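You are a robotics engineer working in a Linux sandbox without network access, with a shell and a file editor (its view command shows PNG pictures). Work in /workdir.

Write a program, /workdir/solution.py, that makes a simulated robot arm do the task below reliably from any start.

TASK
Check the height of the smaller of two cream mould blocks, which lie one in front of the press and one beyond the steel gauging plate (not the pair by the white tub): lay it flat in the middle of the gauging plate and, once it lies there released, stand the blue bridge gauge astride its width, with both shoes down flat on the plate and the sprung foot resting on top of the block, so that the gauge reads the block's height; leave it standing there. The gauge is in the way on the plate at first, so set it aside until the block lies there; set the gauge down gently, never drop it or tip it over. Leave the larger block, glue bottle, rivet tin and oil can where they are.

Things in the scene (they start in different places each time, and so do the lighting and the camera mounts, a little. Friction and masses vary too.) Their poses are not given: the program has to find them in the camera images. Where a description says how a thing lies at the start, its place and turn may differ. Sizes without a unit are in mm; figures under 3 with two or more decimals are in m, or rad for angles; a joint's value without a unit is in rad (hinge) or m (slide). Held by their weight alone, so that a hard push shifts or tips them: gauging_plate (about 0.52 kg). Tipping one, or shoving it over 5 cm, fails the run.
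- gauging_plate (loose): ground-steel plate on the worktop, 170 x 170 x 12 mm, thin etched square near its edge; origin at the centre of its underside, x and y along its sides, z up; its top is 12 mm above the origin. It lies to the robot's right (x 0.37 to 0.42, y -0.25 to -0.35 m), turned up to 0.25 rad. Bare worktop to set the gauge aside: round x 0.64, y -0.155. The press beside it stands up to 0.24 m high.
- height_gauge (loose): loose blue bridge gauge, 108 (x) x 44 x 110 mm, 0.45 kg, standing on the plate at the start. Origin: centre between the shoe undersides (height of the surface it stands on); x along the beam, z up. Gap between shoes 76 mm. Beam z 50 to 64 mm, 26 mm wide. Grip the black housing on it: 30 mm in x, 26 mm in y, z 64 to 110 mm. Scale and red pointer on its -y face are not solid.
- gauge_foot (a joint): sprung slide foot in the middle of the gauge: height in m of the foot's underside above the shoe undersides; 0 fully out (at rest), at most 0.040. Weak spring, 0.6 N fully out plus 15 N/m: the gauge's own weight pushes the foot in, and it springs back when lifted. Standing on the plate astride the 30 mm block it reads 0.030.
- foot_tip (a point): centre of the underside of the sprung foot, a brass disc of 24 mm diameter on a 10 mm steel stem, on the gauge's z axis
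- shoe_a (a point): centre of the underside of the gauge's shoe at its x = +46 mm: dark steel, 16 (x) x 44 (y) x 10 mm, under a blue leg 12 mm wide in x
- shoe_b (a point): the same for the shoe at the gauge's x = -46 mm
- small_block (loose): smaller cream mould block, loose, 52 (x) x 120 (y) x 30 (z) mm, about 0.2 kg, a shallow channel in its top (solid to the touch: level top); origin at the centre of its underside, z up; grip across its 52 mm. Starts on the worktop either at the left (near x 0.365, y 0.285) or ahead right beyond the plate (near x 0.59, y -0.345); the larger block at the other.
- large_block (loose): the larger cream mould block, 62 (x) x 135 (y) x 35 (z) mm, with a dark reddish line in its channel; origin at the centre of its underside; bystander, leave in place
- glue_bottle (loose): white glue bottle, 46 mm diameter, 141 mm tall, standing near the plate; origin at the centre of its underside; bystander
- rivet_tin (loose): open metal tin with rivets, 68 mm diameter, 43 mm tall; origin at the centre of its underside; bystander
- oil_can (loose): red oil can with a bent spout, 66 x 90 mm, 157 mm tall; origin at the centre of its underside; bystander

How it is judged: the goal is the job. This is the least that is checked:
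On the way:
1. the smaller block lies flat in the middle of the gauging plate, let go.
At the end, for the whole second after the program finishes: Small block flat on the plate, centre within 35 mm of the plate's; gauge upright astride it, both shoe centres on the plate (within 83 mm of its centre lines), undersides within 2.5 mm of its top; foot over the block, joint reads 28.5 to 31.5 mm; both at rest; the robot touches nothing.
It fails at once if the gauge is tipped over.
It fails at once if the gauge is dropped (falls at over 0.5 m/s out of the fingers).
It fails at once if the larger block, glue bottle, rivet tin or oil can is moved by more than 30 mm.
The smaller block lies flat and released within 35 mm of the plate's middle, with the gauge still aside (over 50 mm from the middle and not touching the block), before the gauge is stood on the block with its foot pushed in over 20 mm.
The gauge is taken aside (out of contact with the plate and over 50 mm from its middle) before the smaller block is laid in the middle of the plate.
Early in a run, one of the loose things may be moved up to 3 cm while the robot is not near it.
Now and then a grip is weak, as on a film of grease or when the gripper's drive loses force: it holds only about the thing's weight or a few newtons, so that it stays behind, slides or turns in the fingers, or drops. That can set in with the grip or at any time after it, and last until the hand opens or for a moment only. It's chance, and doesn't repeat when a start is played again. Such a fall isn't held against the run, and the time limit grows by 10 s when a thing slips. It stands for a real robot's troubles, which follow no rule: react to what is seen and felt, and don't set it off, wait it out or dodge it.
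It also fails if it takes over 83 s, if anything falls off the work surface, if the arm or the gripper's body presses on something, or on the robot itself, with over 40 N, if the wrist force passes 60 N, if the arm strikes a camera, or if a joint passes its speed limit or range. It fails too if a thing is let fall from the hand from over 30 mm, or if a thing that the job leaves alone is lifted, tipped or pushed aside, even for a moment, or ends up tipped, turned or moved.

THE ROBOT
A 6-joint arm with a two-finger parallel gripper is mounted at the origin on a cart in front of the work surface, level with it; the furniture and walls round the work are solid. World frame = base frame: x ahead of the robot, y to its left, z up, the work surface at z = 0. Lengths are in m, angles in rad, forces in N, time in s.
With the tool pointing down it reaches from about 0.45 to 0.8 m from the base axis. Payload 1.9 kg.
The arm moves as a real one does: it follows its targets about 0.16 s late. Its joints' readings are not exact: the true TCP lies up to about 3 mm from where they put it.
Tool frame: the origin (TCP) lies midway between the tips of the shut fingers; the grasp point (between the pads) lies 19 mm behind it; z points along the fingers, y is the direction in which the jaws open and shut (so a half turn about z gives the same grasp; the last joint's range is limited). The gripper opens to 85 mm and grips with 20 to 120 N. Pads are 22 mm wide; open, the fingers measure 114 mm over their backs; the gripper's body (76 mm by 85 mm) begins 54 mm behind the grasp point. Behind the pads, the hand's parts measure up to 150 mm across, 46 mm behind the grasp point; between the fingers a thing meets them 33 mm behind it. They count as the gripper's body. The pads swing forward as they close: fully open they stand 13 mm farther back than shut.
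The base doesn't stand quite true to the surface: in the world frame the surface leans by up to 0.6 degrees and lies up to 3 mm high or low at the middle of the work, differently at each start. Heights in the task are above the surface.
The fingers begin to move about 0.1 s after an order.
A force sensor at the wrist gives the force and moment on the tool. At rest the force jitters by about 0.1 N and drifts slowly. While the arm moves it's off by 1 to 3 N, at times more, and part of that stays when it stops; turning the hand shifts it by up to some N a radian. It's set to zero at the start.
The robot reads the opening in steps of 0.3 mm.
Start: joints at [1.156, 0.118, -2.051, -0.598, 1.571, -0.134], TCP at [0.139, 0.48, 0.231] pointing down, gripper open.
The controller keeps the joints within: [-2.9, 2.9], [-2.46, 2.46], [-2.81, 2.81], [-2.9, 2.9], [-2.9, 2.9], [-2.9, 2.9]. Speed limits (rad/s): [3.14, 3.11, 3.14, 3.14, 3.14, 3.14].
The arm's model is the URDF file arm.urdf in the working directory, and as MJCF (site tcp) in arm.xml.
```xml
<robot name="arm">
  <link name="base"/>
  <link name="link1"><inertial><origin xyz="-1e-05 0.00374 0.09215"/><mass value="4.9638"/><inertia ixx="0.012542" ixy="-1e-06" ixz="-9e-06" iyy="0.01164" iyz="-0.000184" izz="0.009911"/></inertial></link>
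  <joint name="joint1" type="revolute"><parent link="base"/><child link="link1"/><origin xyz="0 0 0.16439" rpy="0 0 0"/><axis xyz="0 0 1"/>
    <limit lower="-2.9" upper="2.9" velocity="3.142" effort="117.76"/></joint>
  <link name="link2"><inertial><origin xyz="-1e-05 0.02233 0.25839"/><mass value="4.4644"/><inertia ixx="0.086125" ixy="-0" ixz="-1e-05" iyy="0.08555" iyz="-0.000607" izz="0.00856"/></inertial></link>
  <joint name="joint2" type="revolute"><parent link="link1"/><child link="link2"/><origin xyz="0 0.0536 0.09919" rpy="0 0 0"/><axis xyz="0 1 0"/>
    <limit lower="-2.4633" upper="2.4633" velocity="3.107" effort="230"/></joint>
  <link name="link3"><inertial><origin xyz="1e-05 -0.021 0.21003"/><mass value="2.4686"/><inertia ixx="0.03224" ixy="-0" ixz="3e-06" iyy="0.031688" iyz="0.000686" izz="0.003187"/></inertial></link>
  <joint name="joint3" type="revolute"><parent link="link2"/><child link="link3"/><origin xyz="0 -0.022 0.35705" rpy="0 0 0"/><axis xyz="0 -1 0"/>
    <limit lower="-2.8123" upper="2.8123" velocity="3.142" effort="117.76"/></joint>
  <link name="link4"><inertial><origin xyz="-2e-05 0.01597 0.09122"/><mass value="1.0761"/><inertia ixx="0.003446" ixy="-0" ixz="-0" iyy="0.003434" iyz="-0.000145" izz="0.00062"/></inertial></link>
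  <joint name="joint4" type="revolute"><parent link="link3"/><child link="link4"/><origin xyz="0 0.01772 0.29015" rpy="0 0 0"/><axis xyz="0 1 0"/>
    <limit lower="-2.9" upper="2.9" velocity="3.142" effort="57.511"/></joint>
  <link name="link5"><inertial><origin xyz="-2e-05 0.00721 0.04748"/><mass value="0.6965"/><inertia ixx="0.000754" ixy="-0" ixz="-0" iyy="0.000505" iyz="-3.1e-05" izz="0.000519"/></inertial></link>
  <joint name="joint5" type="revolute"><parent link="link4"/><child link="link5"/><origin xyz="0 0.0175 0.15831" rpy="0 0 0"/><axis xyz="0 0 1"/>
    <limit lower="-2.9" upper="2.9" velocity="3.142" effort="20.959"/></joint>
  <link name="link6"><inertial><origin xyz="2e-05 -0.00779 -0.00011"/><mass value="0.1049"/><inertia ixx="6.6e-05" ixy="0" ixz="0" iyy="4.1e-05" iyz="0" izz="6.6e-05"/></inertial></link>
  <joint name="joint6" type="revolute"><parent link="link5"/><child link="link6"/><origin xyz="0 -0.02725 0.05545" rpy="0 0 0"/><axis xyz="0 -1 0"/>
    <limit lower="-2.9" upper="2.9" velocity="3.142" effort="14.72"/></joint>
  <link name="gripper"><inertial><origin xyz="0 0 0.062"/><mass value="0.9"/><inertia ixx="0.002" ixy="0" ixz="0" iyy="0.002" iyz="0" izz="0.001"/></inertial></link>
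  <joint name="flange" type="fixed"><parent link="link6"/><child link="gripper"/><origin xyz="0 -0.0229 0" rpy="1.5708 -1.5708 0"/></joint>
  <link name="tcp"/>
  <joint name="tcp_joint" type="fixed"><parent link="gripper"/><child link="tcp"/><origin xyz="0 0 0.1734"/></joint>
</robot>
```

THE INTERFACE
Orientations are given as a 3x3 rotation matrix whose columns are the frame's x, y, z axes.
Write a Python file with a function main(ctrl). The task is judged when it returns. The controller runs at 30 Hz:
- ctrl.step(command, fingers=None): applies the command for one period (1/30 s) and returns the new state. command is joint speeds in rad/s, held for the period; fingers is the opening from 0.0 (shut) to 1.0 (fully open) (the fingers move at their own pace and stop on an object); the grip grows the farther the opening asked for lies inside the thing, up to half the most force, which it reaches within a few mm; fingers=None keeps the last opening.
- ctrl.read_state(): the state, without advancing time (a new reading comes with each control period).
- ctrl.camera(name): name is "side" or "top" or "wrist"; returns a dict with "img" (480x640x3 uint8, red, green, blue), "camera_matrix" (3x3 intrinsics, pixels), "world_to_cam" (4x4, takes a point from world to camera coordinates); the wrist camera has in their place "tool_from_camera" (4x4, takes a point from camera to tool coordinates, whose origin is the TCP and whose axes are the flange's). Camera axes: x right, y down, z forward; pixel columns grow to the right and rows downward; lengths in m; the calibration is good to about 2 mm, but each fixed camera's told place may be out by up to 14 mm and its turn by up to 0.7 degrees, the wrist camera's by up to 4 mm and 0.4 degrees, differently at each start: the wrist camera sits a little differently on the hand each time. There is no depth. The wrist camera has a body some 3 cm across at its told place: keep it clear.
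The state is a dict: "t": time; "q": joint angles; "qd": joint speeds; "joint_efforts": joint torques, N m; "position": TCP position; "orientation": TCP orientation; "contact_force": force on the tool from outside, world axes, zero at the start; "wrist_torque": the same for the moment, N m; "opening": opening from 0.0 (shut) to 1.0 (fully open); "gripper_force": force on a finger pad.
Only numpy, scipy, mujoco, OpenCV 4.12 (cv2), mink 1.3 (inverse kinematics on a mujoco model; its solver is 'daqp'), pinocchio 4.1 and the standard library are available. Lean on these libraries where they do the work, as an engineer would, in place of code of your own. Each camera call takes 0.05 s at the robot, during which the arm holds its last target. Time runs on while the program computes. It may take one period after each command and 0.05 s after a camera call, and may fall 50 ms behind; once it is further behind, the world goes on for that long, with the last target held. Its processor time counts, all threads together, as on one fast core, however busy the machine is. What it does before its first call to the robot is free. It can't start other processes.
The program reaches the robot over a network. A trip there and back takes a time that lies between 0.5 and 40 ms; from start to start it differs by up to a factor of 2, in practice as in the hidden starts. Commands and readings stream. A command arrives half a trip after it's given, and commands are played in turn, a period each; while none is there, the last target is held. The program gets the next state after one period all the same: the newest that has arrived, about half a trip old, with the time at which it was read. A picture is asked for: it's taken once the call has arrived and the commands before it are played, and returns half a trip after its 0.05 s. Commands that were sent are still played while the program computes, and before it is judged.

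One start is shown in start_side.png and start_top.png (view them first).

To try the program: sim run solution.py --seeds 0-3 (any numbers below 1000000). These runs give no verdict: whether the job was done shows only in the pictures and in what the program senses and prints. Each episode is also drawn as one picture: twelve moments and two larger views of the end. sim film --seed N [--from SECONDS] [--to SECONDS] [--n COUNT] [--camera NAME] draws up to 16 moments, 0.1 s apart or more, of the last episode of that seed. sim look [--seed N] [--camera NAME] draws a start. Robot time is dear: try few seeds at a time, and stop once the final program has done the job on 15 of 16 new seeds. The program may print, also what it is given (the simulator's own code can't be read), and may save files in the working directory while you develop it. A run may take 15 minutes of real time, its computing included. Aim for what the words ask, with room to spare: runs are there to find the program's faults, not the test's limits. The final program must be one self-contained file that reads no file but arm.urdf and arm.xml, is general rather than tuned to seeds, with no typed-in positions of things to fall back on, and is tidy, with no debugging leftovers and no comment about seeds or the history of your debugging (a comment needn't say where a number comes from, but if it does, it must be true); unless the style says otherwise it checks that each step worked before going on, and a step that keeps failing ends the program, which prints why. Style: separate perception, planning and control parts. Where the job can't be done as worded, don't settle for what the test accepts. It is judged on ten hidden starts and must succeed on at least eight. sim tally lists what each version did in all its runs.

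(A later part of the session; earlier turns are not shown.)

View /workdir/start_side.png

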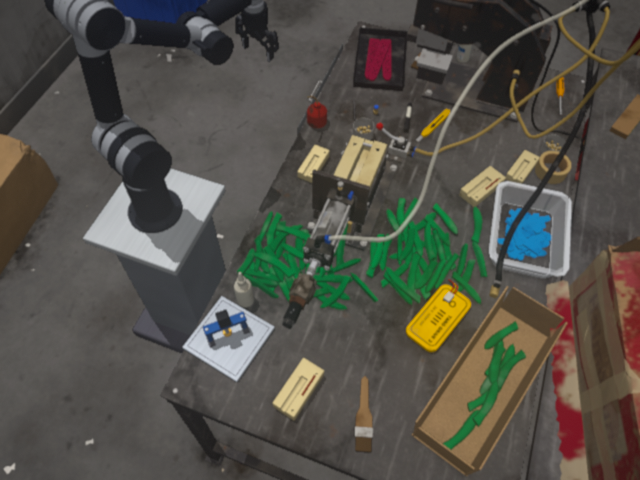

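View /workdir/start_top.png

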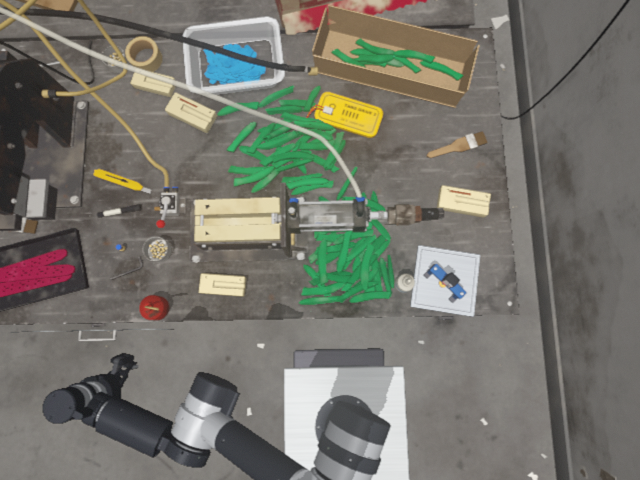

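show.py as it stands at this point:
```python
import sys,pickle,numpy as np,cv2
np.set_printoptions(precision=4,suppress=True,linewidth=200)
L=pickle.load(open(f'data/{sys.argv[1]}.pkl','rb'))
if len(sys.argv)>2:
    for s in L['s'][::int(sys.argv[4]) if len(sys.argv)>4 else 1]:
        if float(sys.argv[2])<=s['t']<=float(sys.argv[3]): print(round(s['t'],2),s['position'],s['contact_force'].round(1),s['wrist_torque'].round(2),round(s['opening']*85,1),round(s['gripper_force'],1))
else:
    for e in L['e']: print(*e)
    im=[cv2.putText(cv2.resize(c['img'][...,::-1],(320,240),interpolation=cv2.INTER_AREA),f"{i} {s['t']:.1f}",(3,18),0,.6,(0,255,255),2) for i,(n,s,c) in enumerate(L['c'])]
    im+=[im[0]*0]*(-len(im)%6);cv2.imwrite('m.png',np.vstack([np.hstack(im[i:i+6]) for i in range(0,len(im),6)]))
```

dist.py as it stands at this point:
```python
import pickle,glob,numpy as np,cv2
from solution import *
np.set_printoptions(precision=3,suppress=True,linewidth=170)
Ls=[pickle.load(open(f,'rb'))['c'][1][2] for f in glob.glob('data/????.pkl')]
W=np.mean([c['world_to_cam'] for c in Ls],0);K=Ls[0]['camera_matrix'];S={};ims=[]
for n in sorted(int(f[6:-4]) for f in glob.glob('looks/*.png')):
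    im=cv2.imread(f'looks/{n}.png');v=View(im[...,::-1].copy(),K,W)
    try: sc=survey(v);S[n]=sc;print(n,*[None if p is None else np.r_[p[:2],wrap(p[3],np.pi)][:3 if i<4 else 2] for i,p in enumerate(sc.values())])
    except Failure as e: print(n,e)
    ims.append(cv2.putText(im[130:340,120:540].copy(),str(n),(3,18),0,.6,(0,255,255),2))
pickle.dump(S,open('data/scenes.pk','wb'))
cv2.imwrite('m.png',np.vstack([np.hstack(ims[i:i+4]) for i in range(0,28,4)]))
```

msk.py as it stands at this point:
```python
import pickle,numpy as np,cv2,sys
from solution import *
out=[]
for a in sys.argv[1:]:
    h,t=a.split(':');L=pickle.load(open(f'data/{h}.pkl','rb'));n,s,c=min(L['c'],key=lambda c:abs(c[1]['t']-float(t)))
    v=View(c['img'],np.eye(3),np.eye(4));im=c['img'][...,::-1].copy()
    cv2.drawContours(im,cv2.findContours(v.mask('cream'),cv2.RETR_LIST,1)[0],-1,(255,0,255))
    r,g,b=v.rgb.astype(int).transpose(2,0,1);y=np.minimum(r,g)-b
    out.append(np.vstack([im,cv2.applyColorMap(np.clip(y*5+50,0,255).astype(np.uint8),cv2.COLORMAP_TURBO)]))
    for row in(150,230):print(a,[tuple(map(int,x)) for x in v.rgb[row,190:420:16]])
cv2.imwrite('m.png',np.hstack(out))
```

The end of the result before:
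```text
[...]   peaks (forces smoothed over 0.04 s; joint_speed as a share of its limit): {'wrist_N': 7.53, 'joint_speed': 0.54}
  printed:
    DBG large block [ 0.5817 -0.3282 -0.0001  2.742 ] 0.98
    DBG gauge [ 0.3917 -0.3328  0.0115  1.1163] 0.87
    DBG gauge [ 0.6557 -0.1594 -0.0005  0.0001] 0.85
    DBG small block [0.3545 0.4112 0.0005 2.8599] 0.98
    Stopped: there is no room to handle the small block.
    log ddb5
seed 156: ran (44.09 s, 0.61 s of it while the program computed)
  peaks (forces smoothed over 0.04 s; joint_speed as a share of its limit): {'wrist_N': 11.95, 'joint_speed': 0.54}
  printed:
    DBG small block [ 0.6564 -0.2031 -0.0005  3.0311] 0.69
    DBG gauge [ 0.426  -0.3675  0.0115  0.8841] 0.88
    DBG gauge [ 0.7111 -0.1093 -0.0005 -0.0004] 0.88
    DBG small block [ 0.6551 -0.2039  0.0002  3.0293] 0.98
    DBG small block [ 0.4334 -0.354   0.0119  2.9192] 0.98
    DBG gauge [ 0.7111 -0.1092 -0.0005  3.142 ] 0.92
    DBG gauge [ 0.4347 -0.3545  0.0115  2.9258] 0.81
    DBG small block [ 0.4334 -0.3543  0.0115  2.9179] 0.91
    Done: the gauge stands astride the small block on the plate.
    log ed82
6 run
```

```bash
cd /workdir; for h in 9beb f1bf da3c; do python show.py $h | grep -E "pick|liken|lower" | cut -c1-170| tail -16; done; python show.py 9beb 34.9 36.6 2;echo; python show.py f1bf 43 44.6 2;echo; python show.py da3c 36.8 38.4 2;  python show.py ddb5 | tail -2; sed -i "s/v.mask('cream')/v.masks('cream')[2]/; s/^    for row.*//" msk.py; python msk.py ddb5:20 ed82:3.3; python -c "
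import cv2,numpy as np
a=cv2.imread('m.png')[:480];b=np.hstack([cv2.resize(cv2.imread(f'looks/{n}.png')[140:260,360:520],(640,480)) for n in(135,149)]);cv2.imwrite('m.png',np.vstack([a,b]))"; sim tally | tail -3
```

View /workdir/m.png

```text
18.93 lower_until ('False', array([ 0.5752, -0.3105,  0.0047]))
21.98 likeness ('0.9923886060714722', array([ 0.5754, -0.3106,  0.0145]))
23.48 likeness ('0.9758561849594116', array([ 0.3851, -0.3592,  0.0597]))
24.14 lower_until ('True', array([ 0.3848, -0.3599,  0.016 ]))
28.53 transfer ('Transfer(grip=Grip(hand=(0, 0, 0.073, 4.71238898038469), width=0.03, cost=0.0), pick=array([ 0.7013, -0.134 ,  0.0727, -1.565 ]), place=array([ 0.3937, -
30.25 transfer ('Transfer(grip=Grip(hand=(0, 0, 0.073, 4.71238898038469), width=0.03, cost=0.0), pick=array([ 0.7011, -0.1343,  0.0725, -1.5677]), place=array([ 0.3937, -
30.25 pick None
31.58 lower_until ('False', array([ 0.7015, -0.1343,  0.0732]))
34.77 lower_until ('False', array([ 0.702 , -0.1347,  0.0738]))
39.84 transfer ('Transfer(grip=Grip(hand=(0, 0, 0.073, 4.71238898038469), width=0.03, cost=0.0), pick=array([ 0.7019, -0.1341,  0.0727, -1.5571]), place=array([ 0.3937, -
41.7 transfer ('Transfer(grip=Grip(hand=(0, 0, 0.073, 4.71238898038469), width=0.03, cost=0.0), pick=array([ 0.7018, -0.1337,  0.0725, -1.5619]), place=array([ 0.3937, -0
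41.7 pick None
43.03 lower_until ('False', array([ 0.7021, -0.1339,  0.0732]))
46.33 likeness ('0.9964389204978943', array([ 0.7015, -0.1338,  0.0821]))
48.92 likeness ('0.9838549494743347', array([ 0.3952, -0.3213,  0.1439]))
49.69 lower_until ('True', array([ 0.3944, -0.3217,  0.0826]))
26.12 likeness ('0.7036546468734741', array([0.3469, 0.2958, 0.0136]))
30.51 likeness ('0.6120097637176514', array([ 0.4852, -0.3132,  0.0755]))
30.51 lower_until ('True', array([ 0.4855, -0.313 ,  0.0239]))
37.23 transfer ('Transfer(grip=Grip(hand=(0, 0, 0.073, 4.71238898038469), width=0.03, cost=0.0), pick=array([ 0.7005, -0.1357,  0.0725, -1.5692]), place=array([ 0.4847, -
38.85 transfer ('Transfer(grip=Grip(hand=(0, 0, 0.073, 4.71238898038469), width=0.03, cost=0.0), pick=array([ 0.7034, -0.1305,  0.0725, -1.5716]), place=array([ 0.4847, -
38.85 pick None
40.15 lower_until ('False', array([ 0.7037, -0.1307,  0.0732]))
43.44 likeness ('0.23298808932304382', array([ 0.7031, -0.1306,  0.0821]))
43.44 lower_until ('True', array([ 0.705 , -0.1311,  0.0826]))
46.03 transfer ('Transfer(grip=Grip(hand=(0, 0, 0.073, 4.71238898038469), width=0.03, cost=0.0), pick=array([ 0.7044, -0.1304,  0.0725, -1.571 ]), place=array([ 0.4847, -
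46.18 transfer ('Transfer(grip=Grip(hand=(0, 0, 0.073, 4.71238898038469), width=0.03, cost=0.0), pick=array([ 0.7043, -0.1303,  0.0725, -1.5742]), place=array([ 0.4847, -
46.18 pick None
47.38 lower_until ('False', array([ 0.7046, -0.1303,  0.0732]))
50.67 likeness ('0.9990719556808472', array([ 0.704 , -0.1301,  0.082 ]))
53.0 likeness ('0.9830355644226074', array([ 0.4863, -0.3127,  0.1438]))
53.77 lower_until ('True', array([ 0.4858, -0.3137,  0.0853]))
24.5 likeness ('0.9965094923973083', array([ 0.6362, -0.2864,  0.0209]))
25.92 likeness ('0.976492702960968', array([ 0.4853, -0.3305,  0.0667]))
26.58 lower_until ('True', array([ 0.484 , -0.3308,  0.0232]))
30.84 transfer ('Transfer(grip=Grip(hand=(0, 0, 0.073, 4.71238898038469), width=0.03, cost=0.0), pick=array([ 0.7008, -0.1353,  0.0725, -1.5722]), place=array([ 0.4871, -
32.35 transfer ('Transfer(grip=Grip(hand=(0, 0, 0.073, 1.5707963267948966), width=0.03, cost=0.0), pick=array([ 0.701 , -0.1335,  0.0725, -1.5714]), place=array([ 0.4871,
32.35 pick None
33.68 lower_until ('False', array([ 0.7013, -0.1335,  0.0732]))
36.96 likeness ('0.4912206530570984', array([ 0.7006, -0.1337,  0.082 ]))
36.96 lower_until ('True', array([ 0.7027, -0.1343,  0.078 ]))
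39.81 transfer ('Transfer(grip=Grip(hand=(0, 0, 0.073, 1.5707963267948966), width=0.03, cost=0.0), pick=array([ 0.7031, -0.1343,  0.0725, -1.5721]), place=array([ 0.4871,
39.97 transfer ('Transfer(grip=Grip(hand=(0, 0, 0.073, 4.71238898038469), width=0.03, cost=0.0), pick=array([ 0.7029, -0.1343,  0.0725, -1.5724]), place=array([ 0.4871, -
39.97 pick None
41.17 lower_until ('False', array([ 0.7032, -0.1344,  0.0732]))
44.44 likeness ('0.9981805086135864', array([ 0.7026, -0.1343,  0.0821]))
46.73 likeness ('0.9816113710403442', array([ 0.4887, -0.311 ,  0.144 ]))
47.49 lower_until ('True', array([ 0.4878, -0.3116,  0.0841]))
34.94 [ 0.7011 -0.1344  0.0825] [-3.3 -1.8 -1.1] [-0.03  0.09 -0.03] 29.6 13.1
35.01 [ 0.7012 -0.1345  0.0827] [-3.1 -1.6 -1.3] [-0.02  0.09 -0.04] 29.6 13.1
35.08 [ 0.7012 -0.1345  0.0828] [-3.1 -1.8 -1.3] [-0.03  0.09 -0.05] 29.6 13.1
35.14 [ 0.7013 -0.1345  0.0829] [-2.9 -1.9 -1.3] [-0.03  0.1  -0.04] 29.6 13.1
35.21 [ 0.7013 -0.1345  0.0829] [-3.1 -1.9 -1.3] [-0.04  0.1  -0.04] 29.6 13.1
35.27 [ 0.7013 -0.1345  0.0829] [-3.1 -1.9 -1.3] [-0.02  0.1  -0.02] 29.6 13.1
35.34 [ 0.7013 -0.1345  0.0829] [-3.1 -2.  -1.3] [-0.04  0.1  -0.05] 29.6 13.1
35.41 [ 0.7013 -0.1345  0.0829] [-3.3 -2.1 -1.4] [-0.02  0.15 -0.04] 29.6 13.1
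35.48 [ 0.7018 -0.1346  0.0829] [-3.  -1.7  0.9] [ 0.    0.23 -0.04] 29.6 13.4
35.54 [ 0.7021 -0.1348  0.0823] [-3.6 -1.7  1.3] [-0.04  0.3  -0.04] 29.6 13.7
35.61 [ 0.7022 -0.1348  0.081 ] [-3.3 -1.3  1.3] [-0.04  0.29 -0.06] 29.6 14.3
35.67 [ 0.7022 -0.1348  0.0797] [-3.8 -1.2  1.1] [-0.03  0.28 -0.05] 29.6 15.0
35.74 [ 0.7023 -0.1348  0.0786] [-4.1 -1.6  1.1] [-0.03  0.28 -0.04] 29.6 15.6
35.81 [ 0.7024 -0.1348  0.0776] [-3.7 -1.4  0.9] [-0.04  0.3  -0.04] 29.6 16.2
35.88 [ 0.7025 -0.1349  0.0768] [-3.7 -1.5  1.8] [-0.04  0.32 -0.03] 29.6 16.6
35.94 [ 0.7025 -0.1349  0.076 ] [-2.9 -1.5  0.9] [-0.04  0.2  -0.04] 29.8 13.4
36.01 [ 0.7025 -0.1348  0.0751] [-1.5 -1.6  0.5] [-0.03 -0.1  -0.04] 29.8 13.2
36.08 [ 0.7022 -0.1348  0.0743] [-1.4 -1.6  1.1] [-0.05 -0.14 -0.03] 29.8 13.2
36.14 [ 0.702  -0.1347  0.0738] [-1.1 -2.   1.4] [-0.05 -0.2  -0.04] 29.8 13.2
36.21 [ 0.7018 -0.1347  0.0737] [-1.2 -1.9  1.5] [-0.06 -0.23 -0.03] 29.8 13.2
36.27 [ 0.7017 -0.1346  0.0735] [-2.1 -1.8  0.5] [-0.02  0.03 -0.03] 32.0 0.0
36.34 [ 0.7015 -0.1346  0.0732] [-2.2 -1.6  0.1] [-0.04  0.06 -0.03] 41.6 0.0
36.41 [ 0.7013 -0.1345  0.073 ] [-2.3 -1.5 -0.1] [-0.04  0.06 -0.03] 51.5 0.0
36.48 [ 0.7013 -0.1345  0.0729] [-2.4 -1.8  0.1] [-0.03  0.06 -0.05] 55.8 0.0
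36.54 [ 0.7013 -0.1345  0.0729] [-2.3 -1.6  0. ] [-0.03  0.05 -0.03] 56.1 0.0

43.05 [ 0.7019 -0.1302  0.0766] [-1.4  2.6 -3.5] [-0.01 -0.   -0.  ] 29.0 55.3
43.12 [ 0.7022 -0.1303  0.079 ] [-0.2  2.5 -3.8] [ 0.01 -0.03  0.01] 29.0 50.5
43.18 [ 0.7023 -0.1303  0.0803] [-0.1  1.9 -4.2] [-0.   -0.01 -0.  ] 29.0 57.6
43.25 [ 0.7022 -0.1303  0.0808] [-0.1  1.6 -4.1] [-0.01 -0.01  0.01] 29.0 58.2
43.32 [ 0.7025 -0.1304  0.0812] [-0.1  1.9 -3.8] [0. 0. 0.] 29.0 58.2
43.44 [ 0.7031 -0.1306  0.0821] [-0.5  1.6 -4.2] [-0.   -0.01  0.  ] 28.7 58.2
43.51 [ 0.7033 -0.1306  0.0824] [ 0.1  1.6 -4. ] [ 0.    0.01 -0.01] 28.7 58.2
43.58 [ 0.7034 -0.1307  0.0826] [-0.3  1.6 -4. ] [ 0.01 -0.    0.02] 28.7 58.2
43.64 [ 0.7035 -0.1307  0.0828] [-0.5  1.6 -4.1] [ 0.01 -0.   -0.  ] 28.7 58.2
43.71 [ 0.7036 -0.1307  0.0829] [-0.5  1.8 -3.8] [0.01 0.   0.  ] 28.7 58.2
43.77 [ 0.7036 -0.1307  0.083 ] [-0.4  1.8 -3.8] [0. 0. 0.] 28.7 58.2
43.84 [ 0.7037 -0.1307  0.083 ] [-0.4  1.9 -3.8] [ 0.01  0.01 -0.  ] 28.7 58.2
43.91 [ 0.7037 -0.1307  0.083 ] [-0.5  2.  -3.8] [ 0.  0. -0.] 28.7 58.2
43.98 [ 0.7037 -0.1307  0.083 ] [-0.3  1.9 -3.7] [ 0. -0. -0.] 28.7 58.2
44.04 [ 0.7037 -0.1307  0.083 ] [-0.3  2.  -3.9] [ 0.01 -0.    0.01] 28.7 58.2
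44.11 [ 0.7038 -0.1308  0.083 ] [-0.5  2.3 -3.7] [0.02 0.04 0.  ] 28.7 58.2
44.17 [ 0.7045 -0.1309  0.0829] [-1.1  2.8  2. ] [ 0.13  0.3  -0.02] 28.7 58.9
44.24 [ 0.705  -0.1311  0.0826] [-2.3  2.   7.2] [ 0.06  0.55 -0.01] 28.7 59.9
44.31 [ 0.7052 -0.1312  0.0822] [-0.8  1.7 -0.9] [ 0.02  0.26 -0.  ] 28.7 60.0
44.38 [ 0.7051 -0.1312  0.0823] [-0.2  2.  -0.6] [-0.    0.01  0.01] 31.2 0.0
44.44 [ 0.7054 -0.1312  0.0827] [-0.3  1.9  0.4] [-0.01 -0.01  0.01] 40.8 0.0
44.51 [ 0.7055 -0.1312  0.0828] [-0.4  1.8  0.3] [-0.01 -0.01 -0.  ] 50.6 0.0
44.58 [ 0.7053 -0.1312  0.0826] [-0.3  2.   0.6] [-0.01  0.   -0.  ] 55.8 0.0

36.81 [ 0.6997 -0.1334  0.0807] [-0.3 -1.1 -5. ] [0.04 0.01 0.03] 29.0 66.0
36.88 [ 0.7001 -0.1335  0.0812] [-0.3 -0.7 -5.4] [ 0.05 -0.02  0.03] 29.0 66.0
36.99 [ 0.7007 -0.1337  0.0822] [-0.3 -1.  -4.8] [ 0.02 -0.02  0.02] 29.0 66.0
37.06 [ 0.7009 -0.1338  0.0825] [-0.4 -0.8 -5.2] [0.04 0.01 0.02] 29.0 66.0
37.12 [ 0.701  -0.1338  0.0827] [-0.1 -0.9 -5.1] [0.03 0.   0.04] 29.0 66.0
37.19 [ 0.7011 -0.1338  0.0828] [-0.5 -0.7 -4.7] [0.03 0.02 0.04] 29.0 66.0
37.26 [ 0.7011 -0.1338  0.0829] [-0.6 -0.7 -4.8] [ 0.03 -0.01  0.03] 29.0 66.0
37.33 [ 0.7011 -0.1338  0.083 ] [-0.5 -0.7 -4.7] [0.04 0.01 0.03] 29.0 66.0
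37.39 [ 0.7012 -0.1338  0.083 ] [-0.6 -0.6 -4.8] [0.03 0.01 0.03] 29.0 66.0
37.46 [ 0.7012 -0.1339  0.083 ] [-0.6 -0.7 -4.9] [0.02 0.   0.03] 29.0 66.0
37.52 [ 0.7012 -0.1338  0.083 ] [-0.5 -0.6 -4.8] [0.02 0.01 0.02] 29.0 66.0
37.59 [ 0.7012 -0.1339  0.083 ] [-0.8 -0.7 -4.7] [0.04 0.03 0.03] 29.0 66.0
37.66 [ 0.7016 -0.134   0.0828] [-0.3 -0.8 -4.3] [0.02 0.01 0.03] 29.0 66.0
37.73 [ 0.7019 -0.1341  0.0818] [-0.6 -0.2 -4.8] [0.04 0.02 0.02] 29.0 66.0
37.79 [ 0.7019 -0.1341  0.0804] [-0.2 -0.7 -4.7] [ 0.03 -0.01  0.04] 29.0 66.0
37.86 [ 0.7019 -0.1341  0.0792] [-0.6 -0.5 -4.8] [0.03 0.01 0.04] 29.0 66.0
37.92 [ 0.702  -0.1341  0.0782] [-0.5 -0.8 -4.4] [0.04 0.01 0.02] 29.0 66.0
37.99 [ 0.7025 -0.1342  0.078 ] [-2.1 -0.2  3.7] [0.17 0.8  0.03] 29.0 67.1
38.06 [ 0.7028 -0.1343  0.078 ] [-2.  -0.4  8. ] [0.22 1.14 0.02] 29.0 67.6
38.12 [ 0.7029 -0.1344  0.0781] [-2.5 -0.6  3.4] [0.21 0.9  0.04] 29.0 67.1
38.19 [ 0.7029 -0.1344  0.0781] [-0.4 -0.7  0.2] [0.02 0.01 0.02] 37.2 0.0
38.26 [ 0.7029 -0.1344  0.0781] [-0.3 -0.6  0.2] [ 0.01 -0.01  0.04] 47.1 0.0
38.33 [ 0.7029 -0.1344  0.0782] [-0.3 -0.8  0.1] [0.01 0.   0.04] 55.6 0.0
38.39 [ 0.7028 -0.1343  0.0782] [-0.3 -0.8 -0.1] [ 0.01 -0.01  0.03] 56.1 0.0
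17.32 transfer ('Transfer(grip=Grip(hand=(0, 0.0, 0.004, 1.5707963267948966), width=0.052, cost=0.06), pick=array([ 0.3482,  0.3876,  0.004 , -1.8481]), place=array([ 0.397 , -0.326 ,  0.016 , -1.3708]), cost=np.float64(0.08878117947690767), room=np.float64(0.02397308008535769), way=None)', array([ 0.398 , -0.2855,  0.2252]))
19.88 transfer ('Transfer(grip=Grip(hand=(0, 0.02, 0.004, 1.5707963267948966), width=0.052, cost=0.14), pick=array([ 0.3489,  0.392 ,  0.0045, -1.8524]), place=array([ 0.401 , -0.3456,  0.016 , -1.3708]), cost=np.float64(0.21399708215799118), room=np.float64(0.01959566009618447), way=None)', array([0.3598, 0.4252, 0.2263]))
version 6, dev.py: 8 runs, on seeds 7-14; peak wrist force 20 N, highest fall 41 mm, largest shift of a thing to be left alone 0 mm
version 7, dev.py: 6 runs, on seeds 7,11,107,118-119,156; peak wrist force 15 N, highest fall 0 mm, largest shift of a thing to be left alone 0 mm
The program as it stands hasn't run.
```

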